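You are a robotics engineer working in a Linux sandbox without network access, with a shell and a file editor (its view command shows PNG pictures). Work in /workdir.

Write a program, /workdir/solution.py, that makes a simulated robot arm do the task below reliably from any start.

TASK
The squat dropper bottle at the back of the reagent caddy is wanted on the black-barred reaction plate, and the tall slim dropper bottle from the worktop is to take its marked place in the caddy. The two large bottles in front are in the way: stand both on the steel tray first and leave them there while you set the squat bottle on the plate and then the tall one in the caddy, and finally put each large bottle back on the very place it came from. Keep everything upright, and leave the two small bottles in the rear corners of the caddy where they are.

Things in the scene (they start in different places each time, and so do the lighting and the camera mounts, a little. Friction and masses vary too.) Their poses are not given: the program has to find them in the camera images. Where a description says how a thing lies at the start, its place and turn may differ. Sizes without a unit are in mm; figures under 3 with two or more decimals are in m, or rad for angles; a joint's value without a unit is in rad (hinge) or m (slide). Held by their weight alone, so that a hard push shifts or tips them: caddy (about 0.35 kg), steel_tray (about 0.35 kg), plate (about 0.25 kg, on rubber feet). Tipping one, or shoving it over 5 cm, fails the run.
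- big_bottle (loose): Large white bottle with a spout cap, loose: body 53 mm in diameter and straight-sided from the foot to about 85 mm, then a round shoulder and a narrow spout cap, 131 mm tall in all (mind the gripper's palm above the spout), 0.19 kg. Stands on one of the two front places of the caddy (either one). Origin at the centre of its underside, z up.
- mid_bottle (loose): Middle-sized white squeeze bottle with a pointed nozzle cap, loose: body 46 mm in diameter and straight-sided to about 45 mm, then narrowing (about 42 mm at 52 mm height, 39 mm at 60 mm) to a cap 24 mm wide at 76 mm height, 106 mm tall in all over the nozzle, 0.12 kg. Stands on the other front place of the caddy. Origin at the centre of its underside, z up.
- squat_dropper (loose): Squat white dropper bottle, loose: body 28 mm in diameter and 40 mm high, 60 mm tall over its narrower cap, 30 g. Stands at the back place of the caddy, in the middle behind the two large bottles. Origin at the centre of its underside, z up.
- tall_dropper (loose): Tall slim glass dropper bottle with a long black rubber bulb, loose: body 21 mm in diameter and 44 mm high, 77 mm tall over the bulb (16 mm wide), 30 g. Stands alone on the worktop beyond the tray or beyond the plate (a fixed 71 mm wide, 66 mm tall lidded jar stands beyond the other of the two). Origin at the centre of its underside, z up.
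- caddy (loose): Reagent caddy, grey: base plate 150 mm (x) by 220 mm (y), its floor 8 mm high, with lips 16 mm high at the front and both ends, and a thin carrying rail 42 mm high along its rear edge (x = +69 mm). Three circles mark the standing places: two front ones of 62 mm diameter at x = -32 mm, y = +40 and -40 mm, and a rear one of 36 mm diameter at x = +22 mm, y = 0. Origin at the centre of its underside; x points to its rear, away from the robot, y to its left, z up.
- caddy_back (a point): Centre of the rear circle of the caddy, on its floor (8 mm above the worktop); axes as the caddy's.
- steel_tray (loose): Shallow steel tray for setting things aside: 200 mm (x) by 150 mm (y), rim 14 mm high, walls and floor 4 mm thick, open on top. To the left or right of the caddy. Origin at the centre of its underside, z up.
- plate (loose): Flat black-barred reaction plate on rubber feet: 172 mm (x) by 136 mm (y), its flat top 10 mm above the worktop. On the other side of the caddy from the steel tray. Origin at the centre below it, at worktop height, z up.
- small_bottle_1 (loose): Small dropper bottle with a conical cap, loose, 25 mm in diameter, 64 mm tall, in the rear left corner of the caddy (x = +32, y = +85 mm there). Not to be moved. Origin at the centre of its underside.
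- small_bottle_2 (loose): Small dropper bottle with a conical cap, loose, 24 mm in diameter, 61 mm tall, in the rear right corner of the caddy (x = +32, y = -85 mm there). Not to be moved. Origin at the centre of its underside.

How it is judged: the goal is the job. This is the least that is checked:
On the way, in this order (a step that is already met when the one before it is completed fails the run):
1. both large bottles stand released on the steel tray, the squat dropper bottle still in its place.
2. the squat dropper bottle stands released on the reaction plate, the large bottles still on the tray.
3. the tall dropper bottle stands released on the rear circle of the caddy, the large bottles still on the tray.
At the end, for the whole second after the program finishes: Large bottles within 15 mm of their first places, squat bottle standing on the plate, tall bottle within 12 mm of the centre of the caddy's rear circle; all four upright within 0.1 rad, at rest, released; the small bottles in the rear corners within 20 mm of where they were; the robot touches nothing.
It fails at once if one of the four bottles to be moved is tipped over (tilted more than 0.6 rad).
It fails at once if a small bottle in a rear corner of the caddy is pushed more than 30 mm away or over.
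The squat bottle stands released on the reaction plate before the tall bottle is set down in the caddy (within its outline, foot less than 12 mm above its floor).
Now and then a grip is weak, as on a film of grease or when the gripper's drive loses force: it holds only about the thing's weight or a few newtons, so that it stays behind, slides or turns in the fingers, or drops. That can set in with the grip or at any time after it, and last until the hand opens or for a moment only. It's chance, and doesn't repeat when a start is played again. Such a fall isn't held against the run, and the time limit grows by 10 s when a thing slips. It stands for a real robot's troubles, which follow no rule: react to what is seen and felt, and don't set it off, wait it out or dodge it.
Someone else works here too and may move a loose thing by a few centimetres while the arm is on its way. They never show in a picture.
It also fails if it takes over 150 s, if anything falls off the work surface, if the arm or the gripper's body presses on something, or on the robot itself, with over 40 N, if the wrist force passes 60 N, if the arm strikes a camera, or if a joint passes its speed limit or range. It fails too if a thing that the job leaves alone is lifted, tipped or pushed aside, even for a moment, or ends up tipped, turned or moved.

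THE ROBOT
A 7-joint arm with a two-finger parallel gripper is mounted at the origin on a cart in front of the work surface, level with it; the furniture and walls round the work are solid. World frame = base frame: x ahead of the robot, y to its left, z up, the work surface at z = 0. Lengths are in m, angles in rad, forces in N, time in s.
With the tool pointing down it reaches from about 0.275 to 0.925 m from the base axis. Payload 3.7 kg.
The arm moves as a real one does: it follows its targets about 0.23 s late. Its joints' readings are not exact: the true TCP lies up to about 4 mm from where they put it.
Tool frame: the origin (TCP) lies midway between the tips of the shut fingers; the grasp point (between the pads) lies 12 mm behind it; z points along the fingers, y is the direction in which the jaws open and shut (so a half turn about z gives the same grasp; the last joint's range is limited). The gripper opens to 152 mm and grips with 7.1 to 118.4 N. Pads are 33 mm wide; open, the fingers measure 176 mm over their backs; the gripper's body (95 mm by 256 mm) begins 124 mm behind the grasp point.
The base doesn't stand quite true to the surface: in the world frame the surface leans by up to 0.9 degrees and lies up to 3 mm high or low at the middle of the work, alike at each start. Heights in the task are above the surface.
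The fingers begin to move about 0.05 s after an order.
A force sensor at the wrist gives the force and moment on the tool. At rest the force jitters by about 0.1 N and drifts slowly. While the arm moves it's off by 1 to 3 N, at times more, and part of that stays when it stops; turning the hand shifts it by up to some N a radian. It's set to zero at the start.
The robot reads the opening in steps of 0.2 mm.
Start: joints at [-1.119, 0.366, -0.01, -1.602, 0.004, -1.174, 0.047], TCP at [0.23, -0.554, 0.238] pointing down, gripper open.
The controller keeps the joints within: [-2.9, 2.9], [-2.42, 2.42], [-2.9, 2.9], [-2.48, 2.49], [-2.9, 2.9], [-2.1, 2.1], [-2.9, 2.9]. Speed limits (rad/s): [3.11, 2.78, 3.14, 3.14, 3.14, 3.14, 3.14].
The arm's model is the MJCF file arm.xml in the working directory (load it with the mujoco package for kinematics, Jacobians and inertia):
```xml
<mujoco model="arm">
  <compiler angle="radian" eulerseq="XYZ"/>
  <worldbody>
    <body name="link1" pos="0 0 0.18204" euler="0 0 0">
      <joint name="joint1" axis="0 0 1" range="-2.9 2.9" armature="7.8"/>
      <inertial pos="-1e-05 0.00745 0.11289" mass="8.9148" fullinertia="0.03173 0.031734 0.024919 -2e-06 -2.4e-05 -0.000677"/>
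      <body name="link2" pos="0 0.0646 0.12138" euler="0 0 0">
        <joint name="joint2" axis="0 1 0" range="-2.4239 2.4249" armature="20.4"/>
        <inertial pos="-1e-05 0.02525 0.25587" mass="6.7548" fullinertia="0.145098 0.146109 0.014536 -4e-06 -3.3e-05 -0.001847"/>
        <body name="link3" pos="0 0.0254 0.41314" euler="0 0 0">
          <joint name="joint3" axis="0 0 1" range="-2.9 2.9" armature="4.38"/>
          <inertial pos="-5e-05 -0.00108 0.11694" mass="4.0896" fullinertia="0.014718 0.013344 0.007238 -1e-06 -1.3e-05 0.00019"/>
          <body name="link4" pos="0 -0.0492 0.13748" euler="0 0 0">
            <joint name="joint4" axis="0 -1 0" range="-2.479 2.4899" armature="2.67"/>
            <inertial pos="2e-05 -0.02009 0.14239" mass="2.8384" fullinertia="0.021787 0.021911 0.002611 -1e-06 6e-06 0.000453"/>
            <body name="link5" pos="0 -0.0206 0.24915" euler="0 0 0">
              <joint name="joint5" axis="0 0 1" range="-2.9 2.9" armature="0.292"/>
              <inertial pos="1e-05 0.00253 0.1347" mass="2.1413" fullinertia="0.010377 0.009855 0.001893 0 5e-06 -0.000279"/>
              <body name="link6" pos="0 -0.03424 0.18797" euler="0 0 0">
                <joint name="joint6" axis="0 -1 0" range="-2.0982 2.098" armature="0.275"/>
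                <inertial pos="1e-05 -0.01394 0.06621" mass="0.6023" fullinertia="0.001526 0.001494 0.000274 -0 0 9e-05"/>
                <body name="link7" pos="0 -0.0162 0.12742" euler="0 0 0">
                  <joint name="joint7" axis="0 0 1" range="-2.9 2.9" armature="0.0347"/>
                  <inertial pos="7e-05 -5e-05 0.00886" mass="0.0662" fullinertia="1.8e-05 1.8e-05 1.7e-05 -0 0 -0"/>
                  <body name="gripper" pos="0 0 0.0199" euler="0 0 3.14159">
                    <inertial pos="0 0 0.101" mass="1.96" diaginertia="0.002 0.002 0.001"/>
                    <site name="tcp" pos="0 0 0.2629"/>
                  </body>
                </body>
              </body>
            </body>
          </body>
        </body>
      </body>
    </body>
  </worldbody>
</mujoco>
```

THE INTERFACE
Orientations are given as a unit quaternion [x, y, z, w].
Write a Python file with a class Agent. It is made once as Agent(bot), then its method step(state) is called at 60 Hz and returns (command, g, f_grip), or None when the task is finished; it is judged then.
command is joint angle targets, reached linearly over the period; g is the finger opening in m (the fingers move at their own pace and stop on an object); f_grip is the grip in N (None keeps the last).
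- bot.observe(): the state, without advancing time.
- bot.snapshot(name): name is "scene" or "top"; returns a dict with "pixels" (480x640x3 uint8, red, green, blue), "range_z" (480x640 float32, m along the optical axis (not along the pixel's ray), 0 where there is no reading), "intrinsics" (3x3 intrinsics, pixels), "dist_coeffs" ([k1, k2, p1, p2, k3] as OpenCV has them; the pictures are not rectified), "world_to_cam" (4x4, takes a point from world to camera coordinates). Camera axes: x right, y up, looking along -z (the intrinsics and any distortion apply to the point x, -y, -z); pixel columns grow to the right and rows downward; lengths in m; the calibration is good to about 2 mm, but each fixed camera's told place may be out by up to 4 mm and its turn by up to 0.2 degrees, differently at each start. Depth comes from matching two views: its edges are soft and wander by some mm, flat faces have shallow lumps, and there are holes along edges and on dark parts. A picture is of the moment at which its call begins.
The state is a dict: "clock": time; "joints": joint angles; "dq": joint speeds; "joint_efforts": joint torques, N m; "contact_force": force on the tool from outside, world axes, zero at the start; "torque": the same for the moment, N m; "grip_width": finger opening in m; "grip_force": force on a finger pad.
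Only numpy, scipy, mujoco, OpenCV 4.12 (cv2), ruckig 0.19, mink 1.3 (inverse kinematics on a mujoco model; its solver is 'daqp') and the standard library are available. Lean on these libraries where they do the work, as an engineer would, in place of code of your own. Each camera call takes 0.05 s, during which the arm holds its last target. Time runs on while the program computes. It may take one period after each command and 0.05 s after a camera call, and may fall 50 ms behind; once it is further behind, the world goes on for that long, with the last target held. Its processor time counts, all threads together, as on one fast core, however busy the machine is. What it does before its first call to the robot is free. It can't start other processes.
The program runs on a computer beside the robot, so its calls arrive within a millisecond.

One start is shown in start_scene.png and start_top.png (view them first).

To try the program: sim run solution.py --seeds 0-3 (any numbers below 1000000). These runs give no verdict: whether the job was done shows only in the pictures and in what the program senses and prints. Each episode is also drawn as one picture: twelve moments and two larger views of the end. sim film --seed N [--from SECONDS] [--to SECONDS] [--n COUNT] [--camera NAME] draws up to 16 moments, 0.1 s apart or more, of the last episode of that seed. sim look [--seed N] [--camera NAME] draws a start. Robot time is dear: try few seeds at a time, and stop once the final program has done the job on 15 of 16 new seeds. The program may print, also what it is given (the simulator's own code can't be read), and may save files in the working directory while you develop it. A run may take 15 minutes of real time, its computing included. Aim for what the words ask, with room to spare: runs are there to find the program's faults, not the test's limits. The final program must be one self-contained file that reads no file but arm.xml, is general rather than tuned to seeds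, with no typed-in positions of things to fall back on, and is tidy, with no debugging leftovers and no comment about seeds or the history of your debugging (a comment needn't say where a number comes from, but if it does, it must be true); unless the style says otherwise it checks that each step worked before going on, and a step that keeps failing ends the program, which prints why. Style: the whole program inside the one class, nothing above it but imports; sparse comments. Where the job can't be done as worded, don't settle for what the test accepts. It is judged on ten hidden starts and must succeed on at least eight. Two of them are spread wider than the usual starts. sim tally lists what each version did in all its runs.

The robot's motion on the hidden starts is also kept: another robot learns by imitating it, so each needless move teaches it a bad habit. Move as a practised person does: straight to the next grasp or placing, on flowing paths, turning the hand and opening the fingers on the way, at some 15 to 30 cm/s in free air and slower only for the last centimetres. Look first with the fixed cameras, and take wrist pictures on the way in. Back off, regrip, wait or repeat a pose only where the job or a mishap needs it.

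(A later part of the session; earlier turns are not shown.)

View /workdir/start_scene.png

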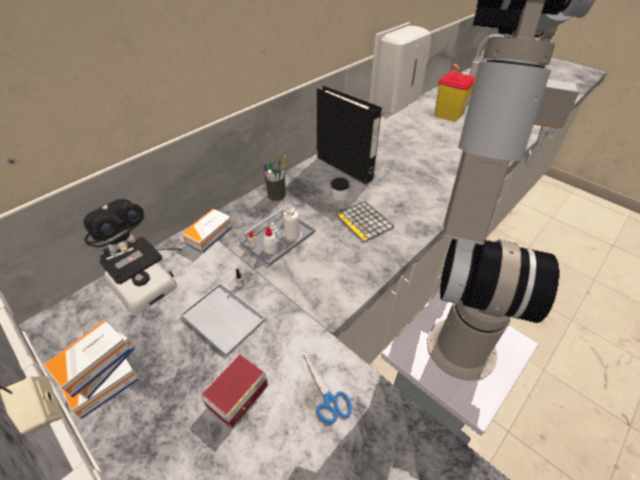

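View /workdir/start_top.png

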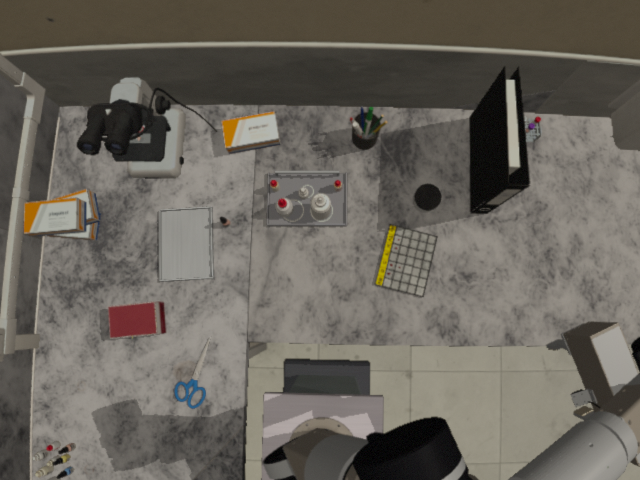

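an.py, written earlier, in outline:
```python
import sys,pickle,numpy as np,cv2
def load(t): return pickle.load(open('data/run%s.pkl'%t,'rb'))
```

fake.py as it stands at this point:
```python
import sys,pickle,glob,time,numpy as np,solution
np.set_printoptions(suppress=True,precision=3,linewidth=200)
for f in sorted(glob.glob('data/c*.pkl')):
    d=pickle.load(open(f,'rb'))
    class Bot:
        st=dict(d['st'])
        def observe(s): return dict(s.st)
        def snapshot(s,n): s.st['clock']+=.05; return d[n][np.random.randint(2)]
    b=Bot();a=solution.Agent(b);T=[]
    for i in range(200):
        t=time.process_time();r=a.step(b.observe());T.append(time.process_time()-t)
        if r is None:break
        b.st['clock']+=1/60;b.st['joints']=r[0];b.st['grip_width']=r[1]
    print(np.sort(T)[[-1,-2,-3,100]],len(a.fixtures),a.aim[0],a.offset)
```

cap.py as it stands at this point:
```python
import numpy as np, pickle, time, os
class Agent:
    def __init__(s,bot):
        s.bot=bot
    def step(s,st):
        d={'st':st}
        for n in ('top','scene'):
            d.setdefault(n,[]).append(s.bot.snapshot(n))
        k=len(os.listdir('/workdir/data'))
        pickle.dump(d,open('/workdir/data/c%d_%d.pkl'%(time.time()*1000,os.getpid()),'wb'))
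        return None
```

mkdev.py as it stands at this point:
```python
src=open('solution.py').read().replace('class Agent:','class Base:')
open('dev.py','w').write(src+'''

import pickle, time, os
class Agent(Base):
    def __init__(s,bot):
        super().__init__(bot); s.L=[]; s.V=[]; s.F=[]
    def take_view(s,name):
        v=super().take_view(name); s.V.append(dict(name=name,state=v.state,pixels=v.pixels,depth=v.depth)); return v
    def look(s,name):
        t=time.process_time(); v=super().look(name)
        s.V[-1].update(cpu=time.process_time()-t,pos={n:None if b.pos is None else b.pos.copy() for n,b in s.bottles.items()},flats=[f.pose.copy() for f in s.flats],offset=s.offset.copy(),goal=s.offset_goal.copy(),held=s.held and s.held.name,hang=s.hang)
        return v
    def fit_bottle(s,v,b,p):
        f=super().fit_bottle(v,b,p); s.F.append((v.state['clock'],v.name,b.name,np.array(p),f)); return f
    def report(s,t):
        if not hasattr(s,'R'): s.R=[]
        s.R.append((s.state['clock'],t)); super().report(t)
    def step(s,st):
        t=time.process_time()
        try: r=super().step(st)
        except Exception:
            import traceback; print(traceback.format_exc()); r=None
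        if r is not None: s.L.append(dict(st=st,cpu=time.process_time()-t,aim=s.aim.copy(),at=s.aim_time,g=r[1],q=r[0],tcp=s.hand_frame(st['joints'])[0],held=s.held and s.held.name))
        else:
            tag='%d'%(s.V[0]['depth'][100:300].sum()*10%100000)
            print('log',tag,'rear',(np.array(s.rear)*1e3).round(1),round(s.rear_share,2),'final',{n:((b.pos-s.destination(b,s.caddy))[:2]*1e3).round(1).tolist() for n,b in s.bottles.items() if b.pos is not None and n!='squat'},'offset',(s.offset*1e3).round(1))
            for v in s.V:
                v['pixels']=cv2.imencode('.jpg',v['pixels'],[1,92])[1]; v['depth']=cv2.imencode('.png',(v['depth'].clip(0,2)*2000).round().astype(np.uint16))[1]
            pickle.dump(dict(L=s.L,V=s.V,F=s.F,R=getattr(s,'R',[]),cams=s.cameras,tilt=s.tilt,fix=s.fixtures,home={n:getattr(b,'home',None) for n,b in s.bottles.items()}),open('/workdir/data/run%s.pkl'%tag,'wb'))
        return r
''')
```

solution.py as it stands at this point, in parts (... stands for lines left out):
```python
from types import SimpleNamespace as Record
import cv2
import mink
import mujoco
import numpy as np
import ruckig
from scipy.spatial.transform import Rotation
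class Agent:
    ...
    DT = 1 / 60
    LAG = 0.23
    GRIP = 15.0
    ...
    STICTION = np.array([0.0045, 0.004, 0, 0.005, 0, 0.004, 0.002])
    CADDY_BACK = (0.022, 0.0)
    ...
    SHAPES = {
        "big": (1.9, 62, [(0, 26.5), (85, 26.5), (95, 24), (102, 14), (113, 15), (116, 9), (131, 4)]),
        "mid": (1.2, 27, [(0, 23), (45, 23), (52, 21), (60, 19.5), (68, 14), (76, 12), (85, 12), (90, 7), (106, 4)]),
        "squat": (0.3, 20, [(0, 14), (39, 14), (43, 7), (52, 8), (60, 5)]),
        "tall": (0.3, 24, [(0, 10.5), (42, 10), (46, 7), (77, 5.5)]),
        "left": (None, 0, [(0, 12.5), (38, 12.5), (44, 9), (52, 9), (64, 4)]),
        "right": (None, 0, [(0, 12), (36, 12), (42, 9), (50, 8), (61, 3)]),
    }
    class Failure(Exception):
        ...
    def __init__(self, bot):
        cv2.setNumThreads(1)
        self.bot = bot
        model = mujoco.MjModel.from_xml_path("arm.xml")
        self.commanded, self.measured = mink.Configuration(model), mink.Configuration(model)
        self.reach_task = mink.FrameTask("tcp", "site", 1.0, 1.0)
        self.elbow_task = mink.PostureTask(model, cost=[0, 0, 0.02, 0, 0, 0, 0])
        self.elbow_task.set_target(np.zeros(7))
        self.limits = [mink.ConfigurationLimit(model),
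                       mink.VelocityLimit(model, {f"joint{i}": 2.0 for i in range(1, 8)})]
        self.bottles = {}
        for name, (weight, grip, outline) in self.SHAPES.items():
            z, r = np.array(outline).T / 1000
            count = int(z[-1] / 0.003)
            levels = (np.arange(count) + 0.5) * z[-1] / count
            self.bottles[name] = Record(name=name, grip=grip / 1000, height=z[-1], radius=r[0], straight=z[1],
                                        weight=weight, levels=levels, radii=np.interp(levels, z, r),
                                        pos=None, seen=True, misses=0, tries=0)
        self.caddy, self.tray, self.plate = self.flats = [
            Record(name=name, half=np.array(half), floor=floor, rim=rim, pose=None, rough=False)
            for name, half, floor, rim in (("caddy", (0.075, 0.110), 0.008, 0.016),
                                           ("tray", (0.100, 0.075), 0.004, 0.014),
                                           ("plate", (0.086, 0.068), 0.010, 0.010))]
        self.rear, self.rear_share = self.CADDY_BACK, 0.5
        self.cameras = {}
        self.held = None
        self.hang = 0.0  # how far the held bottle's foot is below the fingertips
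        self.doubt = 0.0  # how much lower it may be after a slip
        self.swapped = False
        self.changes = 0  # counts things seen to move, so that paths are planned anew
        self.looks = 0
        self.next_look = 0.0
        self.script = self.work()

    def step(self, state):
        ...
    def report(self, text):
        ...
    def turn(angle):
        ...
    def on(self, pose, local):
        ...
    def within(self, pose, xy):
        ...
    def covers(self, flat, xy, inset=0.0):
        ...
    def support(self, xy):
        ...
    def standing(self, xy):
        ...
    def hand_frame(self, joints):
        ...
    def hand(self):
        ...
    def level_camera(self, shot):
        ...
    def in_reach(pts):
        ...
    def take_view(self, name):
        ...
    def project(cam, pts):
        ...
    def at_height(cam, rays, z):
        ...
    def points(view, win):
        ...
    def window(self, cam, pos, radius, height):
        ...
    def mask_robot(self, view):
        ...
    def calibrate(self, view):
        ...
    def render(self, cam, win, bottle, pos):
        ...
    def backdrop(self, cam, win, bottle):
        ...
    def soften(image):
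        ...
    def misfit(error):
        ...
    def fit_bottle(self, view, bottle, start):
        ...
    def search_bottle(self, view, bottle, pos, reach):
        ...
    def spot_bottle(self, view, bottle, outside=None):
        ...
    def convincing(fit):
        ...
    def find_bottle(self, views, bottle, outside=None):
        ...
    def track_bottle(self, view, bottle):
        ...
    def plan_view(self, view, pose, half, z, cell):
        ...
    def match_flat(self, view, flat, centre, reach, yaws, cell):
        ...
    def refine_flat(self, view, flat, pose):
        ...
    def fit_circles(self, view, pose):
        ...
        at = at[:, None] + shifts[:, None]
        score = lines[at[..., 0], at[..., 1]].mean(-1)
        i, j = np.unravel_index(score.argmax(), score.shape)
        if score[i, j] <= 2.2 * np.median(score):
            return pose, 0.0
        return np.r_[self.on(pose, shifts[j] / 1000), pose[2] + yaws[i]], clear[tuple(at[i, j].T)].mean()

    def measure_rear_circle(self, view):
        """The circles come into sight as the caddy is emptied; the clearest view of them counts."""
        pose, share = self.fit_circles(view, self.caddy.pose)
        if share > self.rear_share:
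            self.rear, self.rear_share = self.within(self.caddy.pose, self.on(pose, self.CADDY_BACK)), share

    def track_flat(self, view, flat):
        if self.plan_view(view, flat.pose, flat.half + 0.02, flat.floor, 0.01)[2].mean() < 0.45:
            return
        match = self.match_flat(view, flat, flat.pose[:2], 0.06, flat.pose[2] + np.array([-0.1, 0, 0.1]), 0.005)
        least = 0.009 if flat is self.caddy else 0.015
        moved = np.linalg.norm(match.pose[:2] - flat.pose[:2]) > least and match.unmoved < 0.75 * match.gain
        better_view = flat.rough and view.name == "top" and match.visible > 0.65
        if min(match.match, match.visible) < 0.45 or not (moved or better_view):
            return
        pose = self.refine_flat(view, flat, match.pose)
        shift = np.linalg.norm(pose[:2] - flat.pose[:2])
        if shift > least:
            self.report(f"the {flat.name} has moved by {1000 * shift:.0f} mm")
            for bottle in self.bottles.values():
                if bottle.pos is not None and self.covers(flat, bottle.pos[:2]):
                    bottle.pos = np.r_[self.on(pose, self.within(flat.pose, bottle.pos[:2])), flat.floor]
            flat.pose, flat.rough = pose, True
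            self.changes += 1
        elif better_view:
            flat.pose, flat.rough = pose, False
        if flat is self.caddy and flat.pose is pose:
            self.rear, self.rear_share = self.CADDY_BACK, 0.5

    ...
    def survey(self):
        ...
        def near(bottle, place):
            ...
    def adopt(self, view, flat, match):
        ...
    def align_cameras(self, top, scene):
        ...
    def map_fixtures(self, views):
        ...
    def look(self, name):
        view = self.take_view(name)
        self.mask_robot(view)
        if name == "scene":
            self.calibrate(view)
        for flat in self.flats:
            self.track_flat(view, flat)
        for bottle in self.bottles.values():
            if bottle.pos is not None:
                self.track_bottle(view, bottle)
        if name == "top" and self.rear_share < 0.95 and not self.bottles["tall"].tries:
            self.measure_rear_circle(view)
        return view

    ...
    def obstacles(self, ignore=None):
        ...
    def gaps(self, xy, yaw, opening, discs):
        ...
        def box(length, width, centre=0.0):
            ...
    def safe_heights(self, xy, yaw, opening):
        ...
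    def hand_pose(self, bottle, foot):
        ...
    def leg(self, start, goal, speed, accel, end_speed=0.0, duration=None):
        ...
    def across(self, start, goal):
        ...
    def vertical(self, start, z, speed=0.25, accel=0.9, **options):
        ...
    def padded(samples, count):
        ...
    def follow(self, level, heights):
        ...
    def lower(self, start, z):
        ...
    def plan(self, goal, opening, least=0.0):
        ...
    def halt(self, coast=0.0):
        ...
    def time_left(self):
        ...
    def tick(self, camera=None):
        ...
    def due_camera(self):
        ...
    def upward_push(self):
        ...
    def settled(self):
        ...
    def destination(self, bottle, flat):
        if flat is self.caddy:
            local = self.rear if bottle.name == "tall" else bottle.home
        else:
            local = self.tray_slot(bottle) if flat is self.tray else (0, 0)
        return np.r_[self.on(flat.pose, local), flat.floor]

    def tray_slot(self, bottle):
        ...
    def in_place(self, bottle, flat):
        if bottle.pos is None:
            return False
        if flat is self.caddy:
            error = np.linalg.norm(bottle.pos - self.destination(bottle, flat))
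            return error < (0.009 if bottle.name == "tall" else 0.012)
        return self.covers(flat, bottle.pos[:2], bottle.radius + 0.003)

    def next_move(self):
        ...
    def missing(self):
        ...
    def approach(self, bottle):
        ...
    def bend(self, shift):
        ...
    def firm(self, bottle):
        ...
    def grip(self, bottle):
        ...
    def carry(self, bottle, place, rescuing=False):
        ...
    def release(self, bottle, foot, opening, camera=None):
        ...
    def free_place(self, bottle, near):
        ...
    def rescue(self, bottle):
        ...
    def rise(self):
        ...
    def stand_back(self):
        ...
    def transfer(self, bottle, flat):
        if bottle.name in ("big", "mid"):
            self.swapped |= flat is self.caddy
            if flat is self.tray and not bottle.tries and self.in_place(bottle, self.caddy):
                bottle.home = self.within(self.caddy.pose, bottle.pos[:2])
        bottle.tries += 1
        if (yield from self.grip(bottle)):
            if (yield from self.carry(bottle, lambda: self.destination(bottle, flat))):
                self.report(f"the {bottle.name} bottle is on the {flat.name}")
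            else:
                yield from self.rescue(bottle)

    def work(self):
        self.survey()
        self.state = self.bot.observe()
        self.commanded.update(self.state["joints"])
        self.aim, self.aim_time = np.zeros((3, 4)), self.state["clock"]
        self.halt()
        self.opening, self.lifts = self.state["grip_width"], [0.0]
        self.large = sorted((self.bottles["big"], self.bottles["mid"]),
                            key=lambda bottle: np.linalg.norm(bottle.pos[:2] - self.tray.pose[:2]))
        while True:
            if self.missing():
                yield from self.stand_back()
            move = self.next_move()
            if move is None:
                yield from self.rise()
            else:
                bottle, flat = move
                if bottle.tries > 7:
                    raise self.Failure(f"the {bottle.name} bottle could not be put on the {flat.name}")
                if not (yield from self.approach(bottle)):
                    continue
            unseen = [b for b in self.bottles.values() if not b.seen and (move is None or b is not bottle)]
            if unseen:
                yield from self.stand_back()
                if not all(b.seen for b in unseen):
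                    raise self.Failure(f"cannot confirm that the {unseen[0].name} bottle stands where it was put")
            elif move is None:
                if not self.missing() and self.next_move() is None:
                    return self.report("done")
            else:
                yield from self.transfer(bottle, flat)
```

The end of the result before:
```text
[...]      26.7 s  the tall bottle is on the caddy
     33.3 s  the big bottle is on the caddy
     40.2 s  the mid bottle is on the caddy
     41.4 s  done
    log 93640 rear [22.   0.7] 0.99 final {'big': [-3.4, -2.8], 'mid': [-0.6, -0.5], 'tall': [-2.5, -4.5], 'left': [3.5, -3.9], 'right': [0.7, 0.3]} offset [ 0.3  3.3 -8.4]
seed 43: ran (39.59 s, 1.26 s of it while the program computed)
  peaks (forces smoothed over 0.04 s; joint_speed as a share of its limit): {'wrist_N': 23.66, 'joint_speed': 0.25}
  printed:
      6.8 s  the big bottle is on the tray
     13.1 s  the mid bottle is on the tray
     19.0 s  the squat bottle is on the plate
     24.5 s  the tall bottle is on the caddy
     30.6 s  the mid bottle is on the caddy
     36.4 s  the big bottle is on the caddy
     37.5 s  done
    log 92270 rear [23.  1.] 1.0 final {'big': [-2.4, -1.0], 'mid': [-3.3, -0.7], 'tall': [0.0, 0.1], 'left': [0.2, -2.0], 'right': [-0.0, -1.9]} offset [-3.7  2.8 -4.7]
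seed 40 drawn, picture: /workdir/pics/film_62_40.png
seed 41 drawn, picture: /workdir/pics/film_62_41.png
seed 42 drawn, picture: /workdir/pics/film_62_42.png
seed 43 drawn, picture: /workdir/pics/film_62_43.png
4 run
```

```bash
cd /workdir; cat > acc.py <<'E'
from an import *
import solution
a=solution.Agent(None);tiles=[]
def view(d,v):
    cam=d['cams'][v['name']];dep=cv2.imdecode(v['depth'],-1).astype(np.float32)/2000
    return solution.Record(name=v['name'],cam=cam,state=v['state'],pixels=cv2.imdecode(v['pixels'],1),depth=dep,valid=dep>0,height=np.float32(cam.origin[2])+dep*cam.rays[...,2])
def bulb(w,xy,z):
    g,uv,_=a.plan_view(w,np.r_[xy,0],(.02,.02),z+.062,.0005)
    I=cv2.remap(w.pixels,uv,None,cv2.INTER_CUBIC).max(-1).astype(float);W=np.clip((I.min()+np.median(I))/2-I,0,None)
    return (g*W[...,None]).sum((0,1))/W.sum()
if __name__=='__main__':
  for tag in sys.argv[1:]:
    d=load(tag);V=[v for v in d['V'][2:] if v['name']=='top']
    t1=[t for t,s in d['R'] if 'tall bottle is on' in s][0]
    ring=None
    for v in V:
        if v['state']['clock']<t1:
            p,sh=a.fit_circles(view(d,v),v['flats'][0])
            if sh>.95: ring=a.on(p,a.CADDY_BACK)
    if ring is None: print(tag,'no ring');continue
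    pre=[v for v in V if v['pos']['tall'] is not None and v['state']['clock']<t1-2]
    b0=bulb(view(d,pre[0]),pre[0]['pos']['tall'][:2],0)
    L=[l for l in d['L'] if l['held']=='tall']
    out=[]
    for v in V:
        w=view(d,v)
        if v['state']['clock']>t1 and w.height[a.window(w.cam,np.r_[ring,0],.03,.08)].max()<.15: out.append(bulb(w,ring,.008)-ring);last=w
    print(tag,'pick: tcp-bulb',(L[0]['tcp'][:2]-b0)*1e3,'place: tcp-ring',(L[-1]['tcp'][:2]-ring)*1e3,'yaw',round(L[-1]['aim'][0,3],1),'RESULT',np.median(out,0)*1e3,len(out))
    g,uv,_=a.plan_view(last,np.r_[ring,0],(.04,.04),.008,.0002);im=cv2.remap(last.pixels,uv,None,cv2.INTER_CUBIC)[::-1,::-1,::-1].copy();cv2.circle(im,(200,200),52,(0,255,0));tiles.append(im)
  cv2.imwrite('pics/a.png',np.hstack(tiles[:5]))
E
python acc.py 79211 95029 93640 92270
cat > pl.py <<'E'
from acc import *
d=load('95029');a.tilt=d['tilt']
p0=d['V'][2]['flats']
for f,p in zip(a.flats,p0): f.pose=p
for v in d['V'][2:]:
    w=view(d,v);a.offset=v['offset'];a.held=a.bottles.get(v['held']);a.hang=v['hang'];a.mask_robot(w)
    if 14<v['state']['clock']<28:
        m=a.match_flat(w,a.plate,p0[2][:2],.06,p0[2][2]+np.array([-.1,0,.1]),.005)
        print(round(v['state']['clock'],1),w.name,(m.pose-p0[2])*1e3,'%.2f %.2f %.2f'%(m.visible,m.match,m.unmoved/m.gain))
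E
python pl.py
```

View /workdir/pics/a.png

```text
79211 pick: tcp-bulb [1.3 4. ] place: tcp-ring [-1.9  1.2] yaw 1.4 RESULT nan 0
14.1 scene [ 0. 10.  0.] 0.86 0.51 0.17
14.3 top [0. 0. 0.] 1.00 0.54 1.00
14.6 scene [ 0. 10.  0.] 0.98 0.55 0.42
14.8 top [0. 0. 0.] 1.00 0.73 1.00
15.1 scene [ 0. 10.  0.] 0.99 0.55 0.42
15.3 top [0. 0. 0.] 1.00 0.62 1.00
15.6 scene [ 5. 10.  0.] 0.98 0.50 0.25
15.8 scene [ 0. 10.  0.] 0.93 0.36 0.06
16.1 scene [ 5. 10.  0.] 0.82 0.43 0.07
16.3 scene [ 0. 15.  0.] 0.70 0.50 0.04
18.1 scene [ 5. 15.  0.] 0.80 0.42 -0.07
18.3 top [0. 0. 0.] 1.00 0.70 1.00
18.6 scene [ 5. 15.  0.] 0.91 0.53 0.17
18.8 top [-5.  0.  0.] 0.73 0.62 0.95
19.1 scene [ 0. 10.  0.] 0.83 0.60 0.35
19.3 top [-10.   0. 100.] 0.07 1.49 0.46
19.6 scene [ 0. 10.  0.] 0.83 0.52 0.39
20.2 top [20. 10.  0.] 0.16 0.75 0.43
20.5 scene [  0.  15. 100.] 0.77 0.38 0.13
20.7 top [ 20.  10. 100.] 0.14 0.92 0.63
21.0 scene [ 0. 10.  0.] 0.83 0.58 0.19
21.2 top [ 45.  15. 100.] 0.21 0.85 0.60
21.5 scene [ 0. 10.  0.] 0.89 0.50 0.45
21.7 scene [ 0. 10.  0.] 0.82 0.36 0.14
22.0 scene [ 5. 10.  0.] 0.77 0.45 0.17
22.2 scene [ 5. 10.  0.] 0.73 0.39 0.11
23.9 scene [ 5. 10.  0.] 0.76 0.43 0.15
24.1 top [0. 0. 0.] 0.92 0.63 1.00
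24.4 scene [ 5. 15.  0.] 0.80 0.43 -0.00
24.6 top [0. 0. 0.] 0.98 0.55 1.00
24.9 scene [ 5. 15.  0.] 0.70 0.34 -0.01
25.6 top [0. 0. 0.] 0.98 0.71 1.00
25.8 scene [ 0. 15.  0.] 0.63 0.55 0.09
26.1 top [0. 0. 0.] 0.98 0.57 1.00
26.3 scene [ 5. 10.  0.] 0.67 0.49 0.17
26.6 top [0. 0. 0.] 0.98 0.63 1.00
26.8 scene [ 0. 10.  0.] 0.87 0.35 0.04
27.1 top [0. 0. 0.] 0.99 0.59 1.00
27.3 scene [ 0. 10.  0.] 0.92 0.46 0.43
27.6 scene [ 0. 10.  0.] 0.93 0.67 0.56
27.8 scene [ 0. 10.  0.] 0.92 0.52 0.31
numpy/_core/fromnumeric.py:3860: RuntimeWarning: Mean of empty slice.
  return _methods._mean(a, axis=axis, dtype=dtype,
numpy/_core/_methods.py:144: RuntimeWarning: invalid value encountered in scalar divide
  ret = ret.dtype.type(ret / rcount)
Traceback (most recent call last):
  File "/workdir/acc.py", line 29, in <module>
    g,uv,_=a.plan_view(last,np.r_[ring,0],(.04,.04),.008,.0002);im=cv2.remap(last.pixels,uv,None,cv2.INTER_CUBIC)[::-1,::-1,::-1].copy();cv2.circle(im,(200,200),52,(0,255,0));tiles.append(im)
                       ^^^^
NameError: name 'last' is not defined. Did you mean: 'list'?
```

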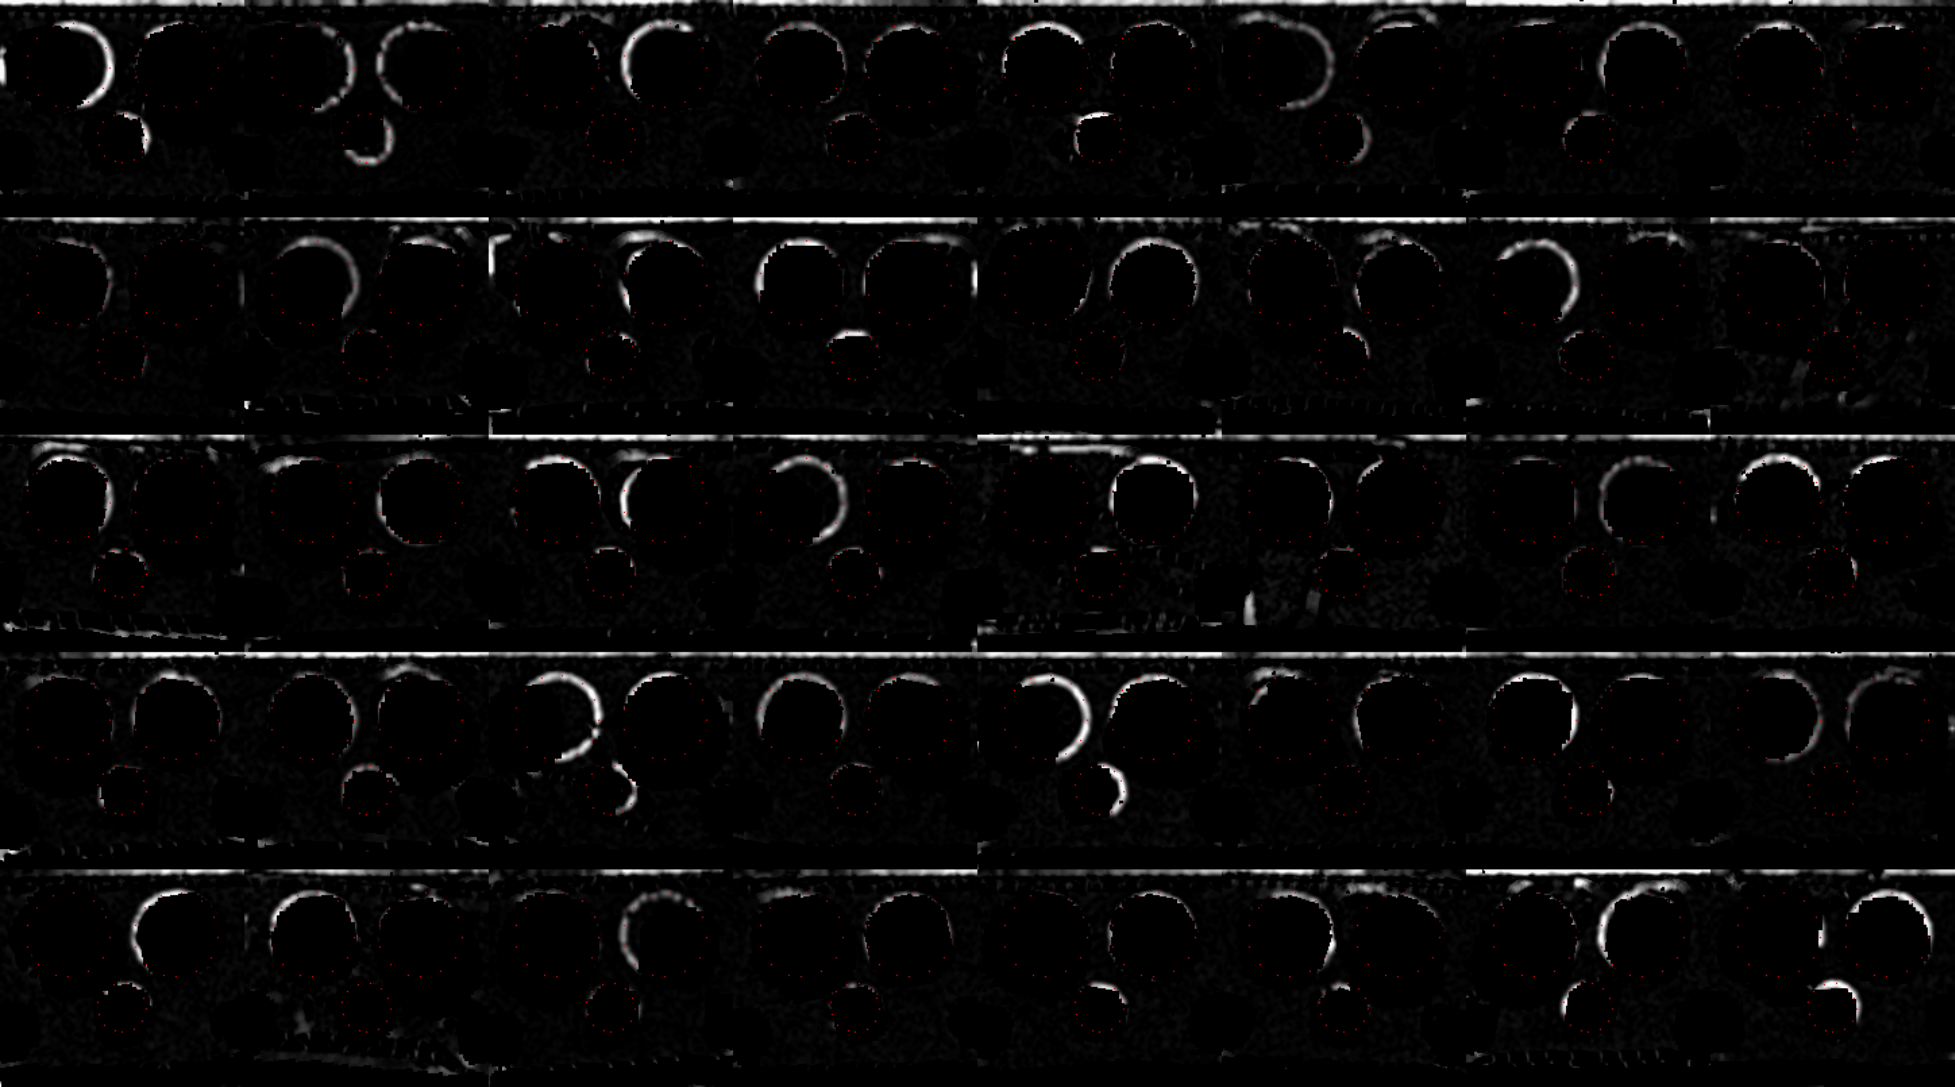

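```bash
cd /workdir; python - <<'E'
s=open('solution.py').read()
def rep(a,b):
    global s
    assert s.count(a)==1,(s.count(a),a); s=s.replace(a,b)
rep('rim=rim, pose=None, rough=False)','rim=rim, jitter=jitter, pose=None, rough=False)')
rep('''for name, half, floor, rim in (("caddy", (0.075, 0.110), 0.008, 0.016),
                                           ("tray", (0.100, 0.075), 0.004, 0.014),
                                           ("plate", (0.086, 0.068), 0.010, 0.010))]''','''for name, half, floor, rim, jitter in (("caddy", (0.075, 0.110), 0.008, 0.016, 0.010),
                                                   ("tray", (0.100, 0.075), 0.004, 0.014, 0.014),
                                                   ("plate", (0.086, 0.068), 0.010, 0.010, 0.022))]''')
rep("        least = 0.009 if flat is self.caddy else 0.015\n","")
rep("> least and match","> flat.jitter and match");rep("if shift > least:","if shift > flat.jitter:")
open('solution.py','w').write(s)
E
sed -i 's/w.height\[a.window(w.cam,np.r_\[ring,0\],.03,.08)\]/(w.height*w.valid)[a.window(w.cam,np.r_[ring,0],.02,.08)]/' acc.py; python acc.py 79211 95029 93640 92270
```

View /workdir/pics/a.png

```text
79211 pick: tcp-bulb [1.3 4. ] place: tcp-ring [-1.9  1.2] yaw 1.4 RESULT [-1.8 -2.9] 5
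95029 pick: tcp-bulb [-0.3 -0.4] place: tcp-ring [-1.6  0.3] yaw 1.4 RESULT [-0.9 -2.2] 4
93640 pick: tcp-bulb [4.8 6.6] place: tcp-ring [-1.3  0.2] yaw 1.4 RESULT [-5.5 -5.2] 4
92270 pick: tcp-bulb [1.1 3.8] place: tcp-ring [-2.9  0.1] yaw 1.5 RESULT [-1.1  1.1] 3
```

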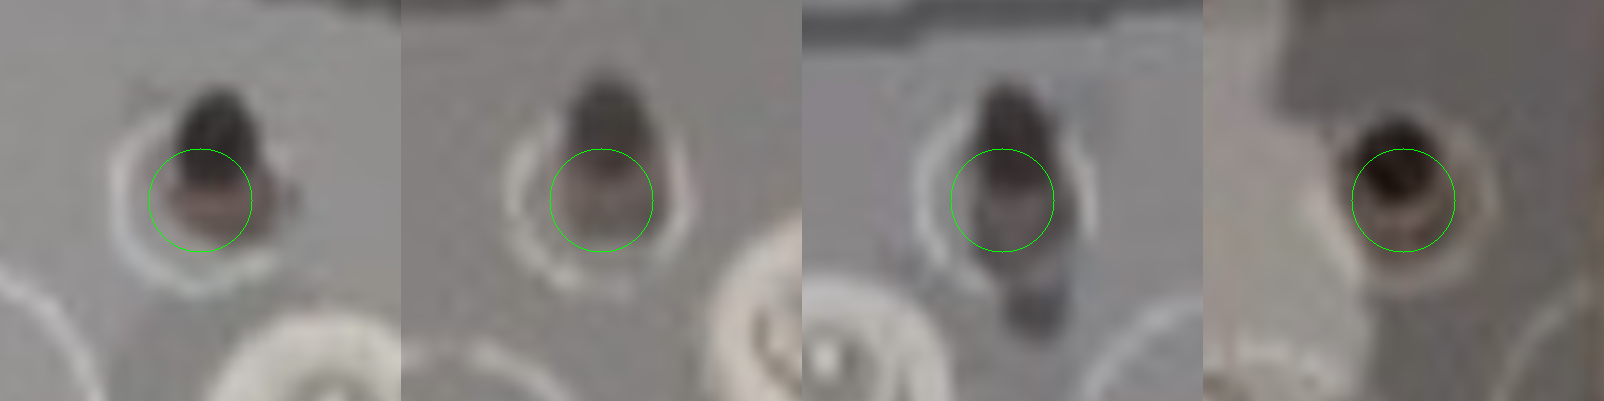

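```bash
cd /workdir; cat > acc2.py <<'E'
from acc import *
for tag in sys.argv[1:]:
    d=load(tag);a.tilt=d['tilt'];t1=[t for t,s in d['R'] if 'tall bottle is on' in s][0];R={'top':[],'scene':[]};B={'top':[],'scene':[]}
    tg=[l for l in d['L'] if l['held']=='tall'][0]['st']['clock']
    for v in d['V'][2:]:
        if v['state']['clock']>t1: break
        w=view(d,v);a.offset=v['offset'];a.held=a.bottles.get(v['held']);a.hang=v['hang'];a.mask_robot(w)
        p,sh=a.fit_circles(w,v['flats'][0])
        if sh>.75: R[w.name].append(a.on(p,a.CADDY_BACK))
        if v['pos']['tall'] is not None and w.valid[a.window(w.cam,v['pos']['tall'],.015,.08)].mean()>.8: B[w.name].append(bulb(w,v['pos']['tall'][:2],0));last=v['pos']['tall'][:2]
    b=np.median(B['top'],0)
    D={c:np.median([f[4].pos[:2] for f in d['F'] if f[2]=='tall' and f[1]==c and .3<f[0]<tg and f[4].visible>.7],0) for c in R}
    print(tag,'ring scene-top',(np.median(R['scene'],0)-np.median(R['top'],0))*1e3,np.std(R['scene'],0)*1e3,len(R['scene']),'| vs top bulb',b*1e3,np.std(B['top'],0)*1e3,': scene bulb',(np.median(B['scene'],0)-b)*1e3,'top depth',(D['top']-b)*1e3,'scene depth',(D['scene']-b)*1e3,'used',(last-b)*1e3)
E
python acc2.py 79211 95029 93640 92270
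```

```text
79211 ring scene-top [0.8 3.9] [0.3 0.3] 21 | vs top bulb [664.9 132.7] [0.1 0.1] : scene bulb [-5.9 10.3] top depth [2.4 1.9] scene depth [0.1 5.2] used [1.4 3.9]
95029 ring scene-top [-1.6  3.8] [0.5 0.4] 18 | vs top bulb [ 621.9 -230.5] [0.1 0. ] : scene bulb [-4.9  8.1] top depth [ 2.8 -2.8] scene depth [-2.   1.3] used [-0.4 -0.6]
93640 ring scene-top [0.9 2.7] [0.5 0.9] 19 | vs top bulb [634.6 241.9] [0.2 0.2] : scene bulb [-2.3 10.9] top depth [4.9 6.5] scene depth [4.8 7.8] used [4.5 6.8]
92270 ring scene-top [-0.1  1. ] [0.2 0.5] 19 | vs top bulb [619.4 263.7] [0.  0.1] : scene bulb [-4.3  7.7] top depth [1.  3.9] scene depth [3.4 2.4] used [0.7 3.3]
```

```bash
cd /workdir; python - <<'E'
s=open('solution.py').read()
def rep(a,b):
    global s
    assert s.count(a)==1,(s.count(a),a); s=s.replace(a,b)
def between(a,b,new):
    global s
    i=s.index(a);j=s.index(b,i) if b else len(s);s=s[:i]+new+s[j:]
between("    def measure_rear_circle","    def track_flat",'''    def measure_rear_circle(self, view):
        """The circles come into sight as the caddy is emptied; each camera's clearest view of them counts."""
        best = self.rear_views.get(view.name, (0.6,))[0]
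        if best < 0.95:
            pose, share = self.fit_circles(view, self.caddy.pose)
            if share > best:
                self.rear_views[view.name] = share, self.within(self.caddy.pose, self.on(pose, self.CADDY_BACK))

''')
rep("            self.rear, self.rear_share = self.CADDY_BACK, 0.5\n","            self.rear_views = {}\n")
rep("        self.rear, self.rear_share = self.CADDY_BACK, 0.5\n","        self.rear_views = {}\n")
rep('if name == "top" and self.rear_share < 0.95 and not','if self.bottles["squat"].tries and not')
rep('''        if flat is self.caddy:
            local = self.rear if bottle.name == "tall" else bottle.home
''','''        if bottle.name == "tall":
            local = np.mean([centre for _, centre in self.rear_views.values()] or [self.CADDY_BACK], 0)
        elif flat is self.caddy:
            local = bottle.home
''')
rep('(0.009 if bottle.name','(0.010 if bottle.name')
rep('''                self.report(f"the {bottle.name} bottle is on the {flat.name}")''','''                self.report(f"set the {bottle.name} bottle down on the {flat.name}")''')
rep('''                    return self.report("done")''','''                    errors = {b.name: round(1000 * np.linalg.norm(b.pos - self.destination(b, self.caddy)), 1).item()
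                              for b in self.bottles.values() if b.name != "squat"}
                    return self.report(f"done; mm from their places in the caddy: {errors}")''')
open('solution.py','w').write(s)
s=open('mkdev.py').read().replace("'rear',(np.array(s.rear)*1e3).round(1),round(s.rear_share,2),","'rear',s.rear_views,");open('mkdev.py','w').write(s)
E
python -c "
import numpy as np;print(round(1000*np.linalg.norm([.1,.2]),1).item())"; python fake.py | head -2; sim run solution.py --seeds 200-203
```

```text
223.6
[0.619 0.055 0.055 0.   ] 1804 [0.646 0.005 0.035 1.258] [ 0.003  0.007 -0.007]
[0.59  0.051 0.049 0.   ] 1793 [ 0.545 -0.079  0.07   0.406] [-0.002 -0.001 -0.004]
seed 200: ran (41.58 s, 0.53 s of it while the program computed)
  peaks (forces smoothed over 0.04 s; joint_speed as a share of its limit): {'wrist_N': 21.15, 'joint_speed': 0.55}
  printed:
      7.7 s  set the big bottle down on the tray
     14.3 s  set the mid bottle down on the tray
     20.6 s  set the squat bottle down on the plate
     26.2 s  set the tall bottle down on the caddy
     32.8 s  set the mid bottle down on the caddy
     39.2 s  set the big bottle down on the caddy
     40.3 s  done; mm from their places in the caddy: {'big': 2.1, 'mid': 4.2, 'tall': 5.6, 'left': 2.7, 'right': 0.0}
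seed 201: ran (48.76 s, 0.56 s of it while the program computed)
  peaks (forces smoothed over 0.04 s; joint_speed as a share of its limit): {'wrist_N': 21.18, 'joint_speed': 0.24}
  printed:
      8.2 s  set the mid bottle down on the tray
     16.3 s  set the big bottle down on the tray
     23.0 s  set the squat bottle down on the plate
     30.5 s  set the tall bottle down on the caddy
     38.3 s  set the big bottle down on the caddy
     46.2 s  set the mid bottle down on the caddy
     47.5 s  done; mm from their places in the caddy: {'big': 1.1, 'mid': 1.5, 'tall': 3.0, 'left': 1.0, 'right': 1.2}
seed 202: ran (44.14 s, 0.56 s of it while the program computed)
  peaks (forces smoothed over 0.04 s; joint_speed as a share of its limit): {'wrist_N': 25.21, 'joint_speed': 0.58}
  printed:
      7.5 s  set the big bottle down on the tray
     14.1 s  set the mid bottle down on the tray
     20.0 s  set the squat bottle down on the plate
     24.5 s  the tall bottle is slipping
     29.2 s  set the tall bottle down on the caddy
     35.3 s  set the mid bottle down on the caddy
     41.7 s  set the big bottle down on the caddy
     42.8 s  done; mm from their places in the caddy: {'big': 0.7, 'mid': 4.1, 'tall': 3.2, 'left': 1.8, 'right': 2.9}
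seed 203: ran (48.01 s, 0.57 s of it while the program computed)
  peaks (forces smoothed over 0.04 s; joint_speed as a share of its limit): {'wrist_N': 20.46, 'joint_speed': 0.19}; upsets: ['steel_tray was moved 23 mm at 6.4 s']
  printed:
      6.6 s  the tray has moved by 21 mm
      8.1 s  set the mid bottle down on the tray
     16.5 s  set the big bottle down on the tray
     23.1 s  set the squat bottle down on the plate
     30.4 s  set the tall bottle down on the caddy
     37.9 s  set the big bottle down on the caddy
     45.5 s  set the mid bottle down on the caddy
     46.7 s  done; mm from their places in the caddy: {'big': 2.3, 'mid': 0.5, 'tall': 2.4, 'left': 2.6, 'right': 0.9}
seed 200 drawn, picture: /workdir/pics/film_66_200.png
seed 201 drawn, picture: /workdir/pics/film_66_201.png
seed 202 drawn, picture: /workdir/pics/film_66_202.png
seed 203 drawn, picture: /workdir/pics/film_66_203.png
4 run
Traceback (most recent call last):
  File "/workdir/fake.py", line 11, in <module>
    t=time.process_time();r=a.step(b.observe());T.append(time.process_time()-t)
                            ~~~~~~^^^^^^^^^^^^^
  File "/workdir/solution.py", line 74, in step
    return next(self.script, None)
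  File "/workdir/solution.py", line 910, in work
    if not (yield from self.approach(bottle)):
            ^^^^^^^^^^^^^^^^^^^^^^^^^^^^^^^^
  File "/workdir/solution.py", line 744, in approach
    yield from self.tick(self.due_camera() if self.time_left() > 0.05 else None)
  File "/workdir/solution.py", line 671, in tick
    self.look(camera)
    ~~~~~~~~~^^^^^^^^
  File "/workdir/solution.py", line 487, in look
    view = self.take_view(name)
  File "/workdir/solution.py", line 144, in take_view
    shot = self.bot.snapshot(name)
  File "/workdir/fake.py", line 8, in snapshot
    def snapshot(s,n): s.st['clock']+=.05; return d[n][np.random.randint(2)]
                                                  ~~~~^^^^^^^^^^^^^^^^^^^^^^
IndexError: list index out of range
```

```bash
cd /workdir; sim run cap.py --seeds 200 >/dev/null; cat > t6.py <<'E'
import pickle,glob,numpy as np,solution,cv2
d=pickle.load(open(sorted(glob.glob('data/c*.pkl'))[-1],'rb'))
class Bot:
    def observe(s): return dict(d['st'])
    def snapshot(s,n): return d[n][0]
a=solution.Agent(Bot());a.step(d['st'])
for b in a.bottles.values():
    print(b.name,a.within(a.caddy.pose,b.pos[:2]).round(3))
    for n in('top','scene'): print('   ',a.fit_bottle(a.take_view(n),b,b.pos))
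E
python t6.py
```

View /workdir/pics/film_66_200.png

```text
big [-0.029  0.044]
    namespace(pos=array([0.54982617, 0.07319617, 0.008     ]), visible=np.float32(0.94192404), absent=np.float32(0.001983936), match=np.float32(0.77605295), error=np.float32(0.005225329))
    namespace(pos=array([0.54924556, 0.07526425, 0.008     ]), visible=np.float32(0.892872), absent=np.float32(0.06562521), match=np.float32(0.7406039), error=np.float32(0.0037717093))
mid [-0.03  -0.038]
    namespace(pos=array([ 0.53570547, -0.00825661,  0.008     ]), visible=np.float32(0.97010773), absent=np.float32(0.0023146274), match=np.float32(0.8263215), error=np.float32(0.004264856))
    namespace(pos=array([ 0.53300267, -0.00695032,  0.008     ]), visible=np.float32(0.9010436), absent=np.float32(0.031939033), match=np.float32(0.8047119), error=np.float32(0.0035299503))
squat [0.02  0.002]
    namespace(pos=array([0.59078123, 0.02424415, 0.008     ]), visible=np.float32(0.9516174), absent=np.float32(0.06817645), match=np.float32(0.65258473), error=np.float32(0.0034014923))
    namespace(pos=array([0.58599921, 0.02942831, 0.008     ]), visible=np.float32(0.0), absent=np.float32(0.0), match=np.float32(0.0), error=1.0)
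tall [ 0.119 -0.227]
    namespace(pos=array([ 0.65347871, -0.21771614,  0.        ]), visible=np.float32(0.85234356), absent=np.float32(0.12024538), match=np.float32(0.5659203), error=np.float32(0.003402842))
    namespace(pos=array([ 0.65147718, -0.21230534,  0.        ]), visible=np.float32(0.9695971), absent=np.float32(0.034997754), match=np.float32(0.8113279), error=np.float32(0.0023851697))
left [0.031 0.087]
    namespace(pos=array([0.61477294, 0.10682864, 0.008     ]), visible=np.float32(0.9790291), absent=np.float32(0.047540143), match=np.float32(0.7503719), error=np.float32(0.0031708598))
    namespace(pos=array([0.61599304, 0.10314162, 0.008     ]), visible=np.float32(0.7630982), absent=np.float32(0.036936887), match=np.float32(0.7793551), error=np.float32(0.0035712677))
right [ 0.031 -0.085]
    namespace(pos=array([ 0.58856413, -0.06408869,  0.008     ]), visible=np.float32(0.90926075), absent=np.float32(0.037431058), match=np.float32(0.76330346), error=np.float32(0.0026529215))
    namespace(pos=array([ 0.59059456, -0.06382078,  0.008     ]), visible=np.float32(0.49925986), absent=np.float32(0.044374544), match=np.float32(0.66469705), error=np.float32(0.0046222634))
```

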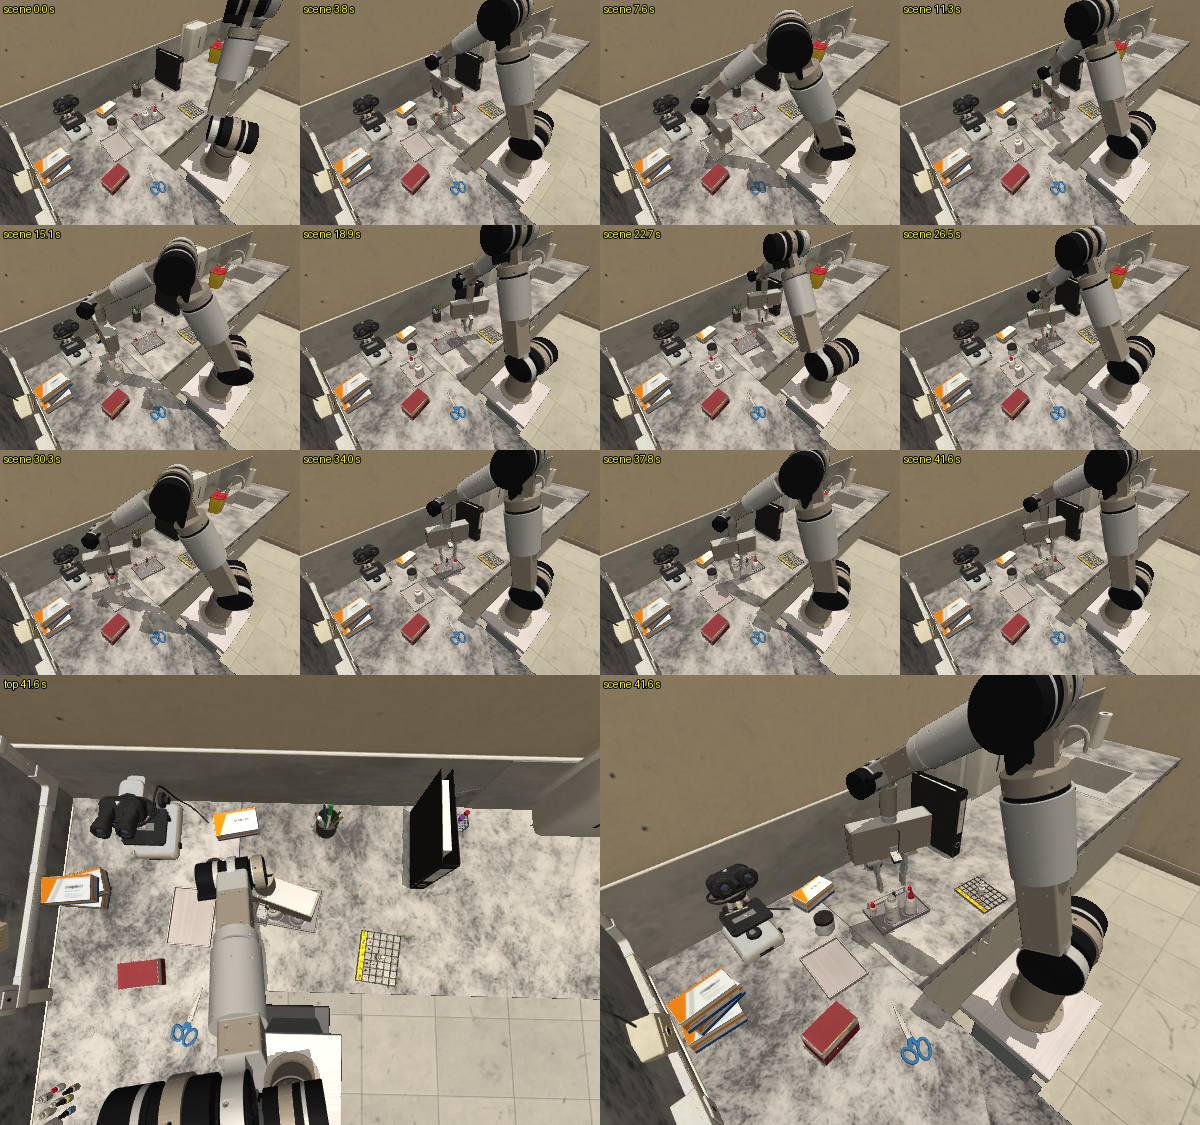

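```bash
cd /workdir; sim run solution.py --seeds 204-209 | grep -v "set the"; sim run solution.py --seeds 210-215 | grep -v "set the"
```

```text
seed 204: ran (43.08 s, 0.4 s of it while the program computed)
  peaks (forces smoothed over 0.04 s; joint_speed as a share of its limit): {'wrist_N': 22.25, 'joint_speed': 0.46}
  printed:
     41.8 s  done; mm from their places in the caddy: {'big': 2.7, 'mid': 1.1, 'tall': 2.6, 'left': 1.6, 'right': 1.6}
seed 205: ran (42.37 s, 0.52 s of it while the program computed)
  peaks (forces smoothed over 0.04 s; joint_speed as a share of its limit): {'wrist_N': 21.81, 'joint_speed': 0.54}; upsets: ['steel_tray was moved 21 mm at 6.0 s']
  printed:
      6.0 s  the tray has moved by 25 mm
     41.1 s  done; mm from their places in the caddy: {'big': 1.0, 'mid': 1.3, 'tall': 1.8, 'left': 1.9, 'right': 0.3}
seed 206: ran (41.84 s, 0.47 s of it while the program computed)
  peaks (forces smoothed over 0.04 s; joint_speed as a share of its limit): {'wrist_N': 25.75, 'joint_speed': 0.34}; upsets: ['steel_tray was moved 22 mm at 2.3 s']
  printed:
      2.6 s  the tray has moved by 21 mm
     40.5 s  done; mm from their places in the caddy: {'big': 2.0, 'mid': 3.4, 'tall': 3.6, 'left': 2.2, 'right': 1.4}
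seed 207: ran (39.51 s, 0.47 s of it while the program computed)
  peaks (forces smoothed over 0.04 s; joint_speed as a share of its limit): {'wrist_N': 21.45, 'joint_speed': 0.57}; upsets: ['steel_tray was moved 16 mm at 1.7 s']
  printed:
      1.8 s  the tray has moved by 17 mm
     38.2 s  done; mm from their places in the caddy: {'big': 4.4, 'mid': 1.9, 'tall': 3.8, 'left': 1.6, 'right': 0.8}
seed 208: ran (39.38 s, 0.38 s of it while the program computed)
  peaks (forces smoothed over 0.04 s; joint_speed as a share of its limit): {'wrist_N': 24.09, 'joint_speed': 0.32}
  printed:
     38.1 s  done; mm from their places in the caddy: {'big': 2.5, 'mid': 3.2, 'tall': 2.7, 'left': 1.3, 'right': 3.7}
seed 209: ran (42.11 s, 0.38 s of it while the program computed)
  peaks (forces smoothed over 0.04 s; joint_speed as a share of its limit): {'wrist_N': 19.98, 'joint_speed': 0.2}
  printed:
     40.8 s  done; mm from their places in the caddy: {'big': 6.2, 'mid': 2.5, 'tall': 2.5, 'left': 1.4, 'right': 1.3}
seed 204 drawn, picture: /workdir/pics/film_73_204.png
seed 205 drawn, picture: /workdir/pics/film_73_205.png
seed 206 drawn, picture: /workdir/pics/film_73_206.png
seed 207 drawn, picture: /workdir/pics/film_73_207.png
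seed 208 drawn, picture: /workdir/pics/film_73_208.png
seed 209 drawn, picture: /workdir/pics/film_73_209.png
6 run
seed 210: ran (43.61 s, 0.42 s of it while the program computed)
  peaks (forces smoothed over 0.04 s; joint_speed as a share of its limit): {'wrist_N': 21.97, 'joint_speed': 0.43}; upsets: ['steel_tray was moved 23 mm at 1.9 s']
  printed:
      2.0 s  the tray has moved by 18 mm
     42.3 s  done; mm from their places in the caddy: {'big': 2.0, 'mid': 4.7, 'tall': 4.2, 'left': 2.8, 'right': 3.3}
seed 211: ran (44.11 s, 0.46 s of it while the program computed)
  peaks (forces smoothed over 0.04 s; joint_speed as a share of its limit): {'wrist_N': 21.2, 'joint_speed': 0.45}; upsets: ['steel_tray was moved 22 mm at 6.0 s']
  printed:
      6.4 s  the tray has moved by 25 mm
     42.8 s  done; mm from their places in the caddy: {'big': 2.8, 'mid': 2.4, 'tall': 4.3, 'left': 0.4, 'right': 1.8}
seed 212: ran (53.41 s, 0.49 s of it while the program computed)
  peaks (forces smoothed over 0.04 s; joint_speed as a share of its limit): {'wrist_N': 20.04, 'joint_speed': 0.49}
  printed:
      1.1 s  the right bottle has moved by 10 mm
     34.1 s  the tall bottle has moved by 12 mm
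     39.5 s  the tall bottle has moved by 10 mm
     52.1 s  done; mm from their places in the caddy: {'big': 1.1, 'mid': 5.1, 'tall': 4.6, 'left': 2.8, 'right': 3.1}
seed 213: ran (43.43 s, 0.52 s of it while the program computed)
  peaks (forces smoothed over 0.04 s; joint_speed as a share of its limit): {'wrist_N': 18.22, 'joint_speed': 0.51}
  printed:
     42.1 s  done; mm from their places in the caddy: {'big': 1.1, 'mid': 0.8, 'tall': 4.9, 'left': 1.7, 'right': 0.4}
seed 214: ran (42.18 s, 0.48 s of it while the program computed)
  peaks (forces smoothed over 0.04 s; joint_speed as a share of its limit): {'wrist_N': 22.42, 'joint_speed': 0.56}; upsets: ['steel_tray was moved 24 mm at 1.7 s']
  printed:
      1.9 s  the tray has moved by 22 mm
     40.9 s  done; mm from their places in the caddy: {'big': 6.3, 'mid': 2.2, 'tall': 2.0, 'left': 1.3, 'right': 2.4}
seed 215: ran (45.43 s, 0.44 s of it while the program computed)
  peaks (forces smoothed over 0.04 s; joint_speed as a share of its limit): {'wrist_N': 23.43, 'joint_speed': 0.26}; upsets: ['steel_tray was moved 25 mm at 5.6 s']
  printed:
      6.0 s  the tray has moved by 21 mm
     44.1 s  done; mm from their places in the caddy: {'big': 0.6, 'mid': 1.1, 'tall': 1.6, 'left': 1.5, 'right': 1.2}
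seed 210 drawn, picture: /workdir/pics/film_79_210.png
seed 211 drawn, picture: /workdir/pics/film_79_211.png
seed 212 drawn, picture: /workdir/pics/film_79_212.png
seed 213 drawn, picture: /workdir/pics/film_79_213.png
seed 214 drawn, picture: /workdir/pics/film_79_214.png
seed 215 drawn, picture: /workdir/pics/film_79_215.png
6 run
```

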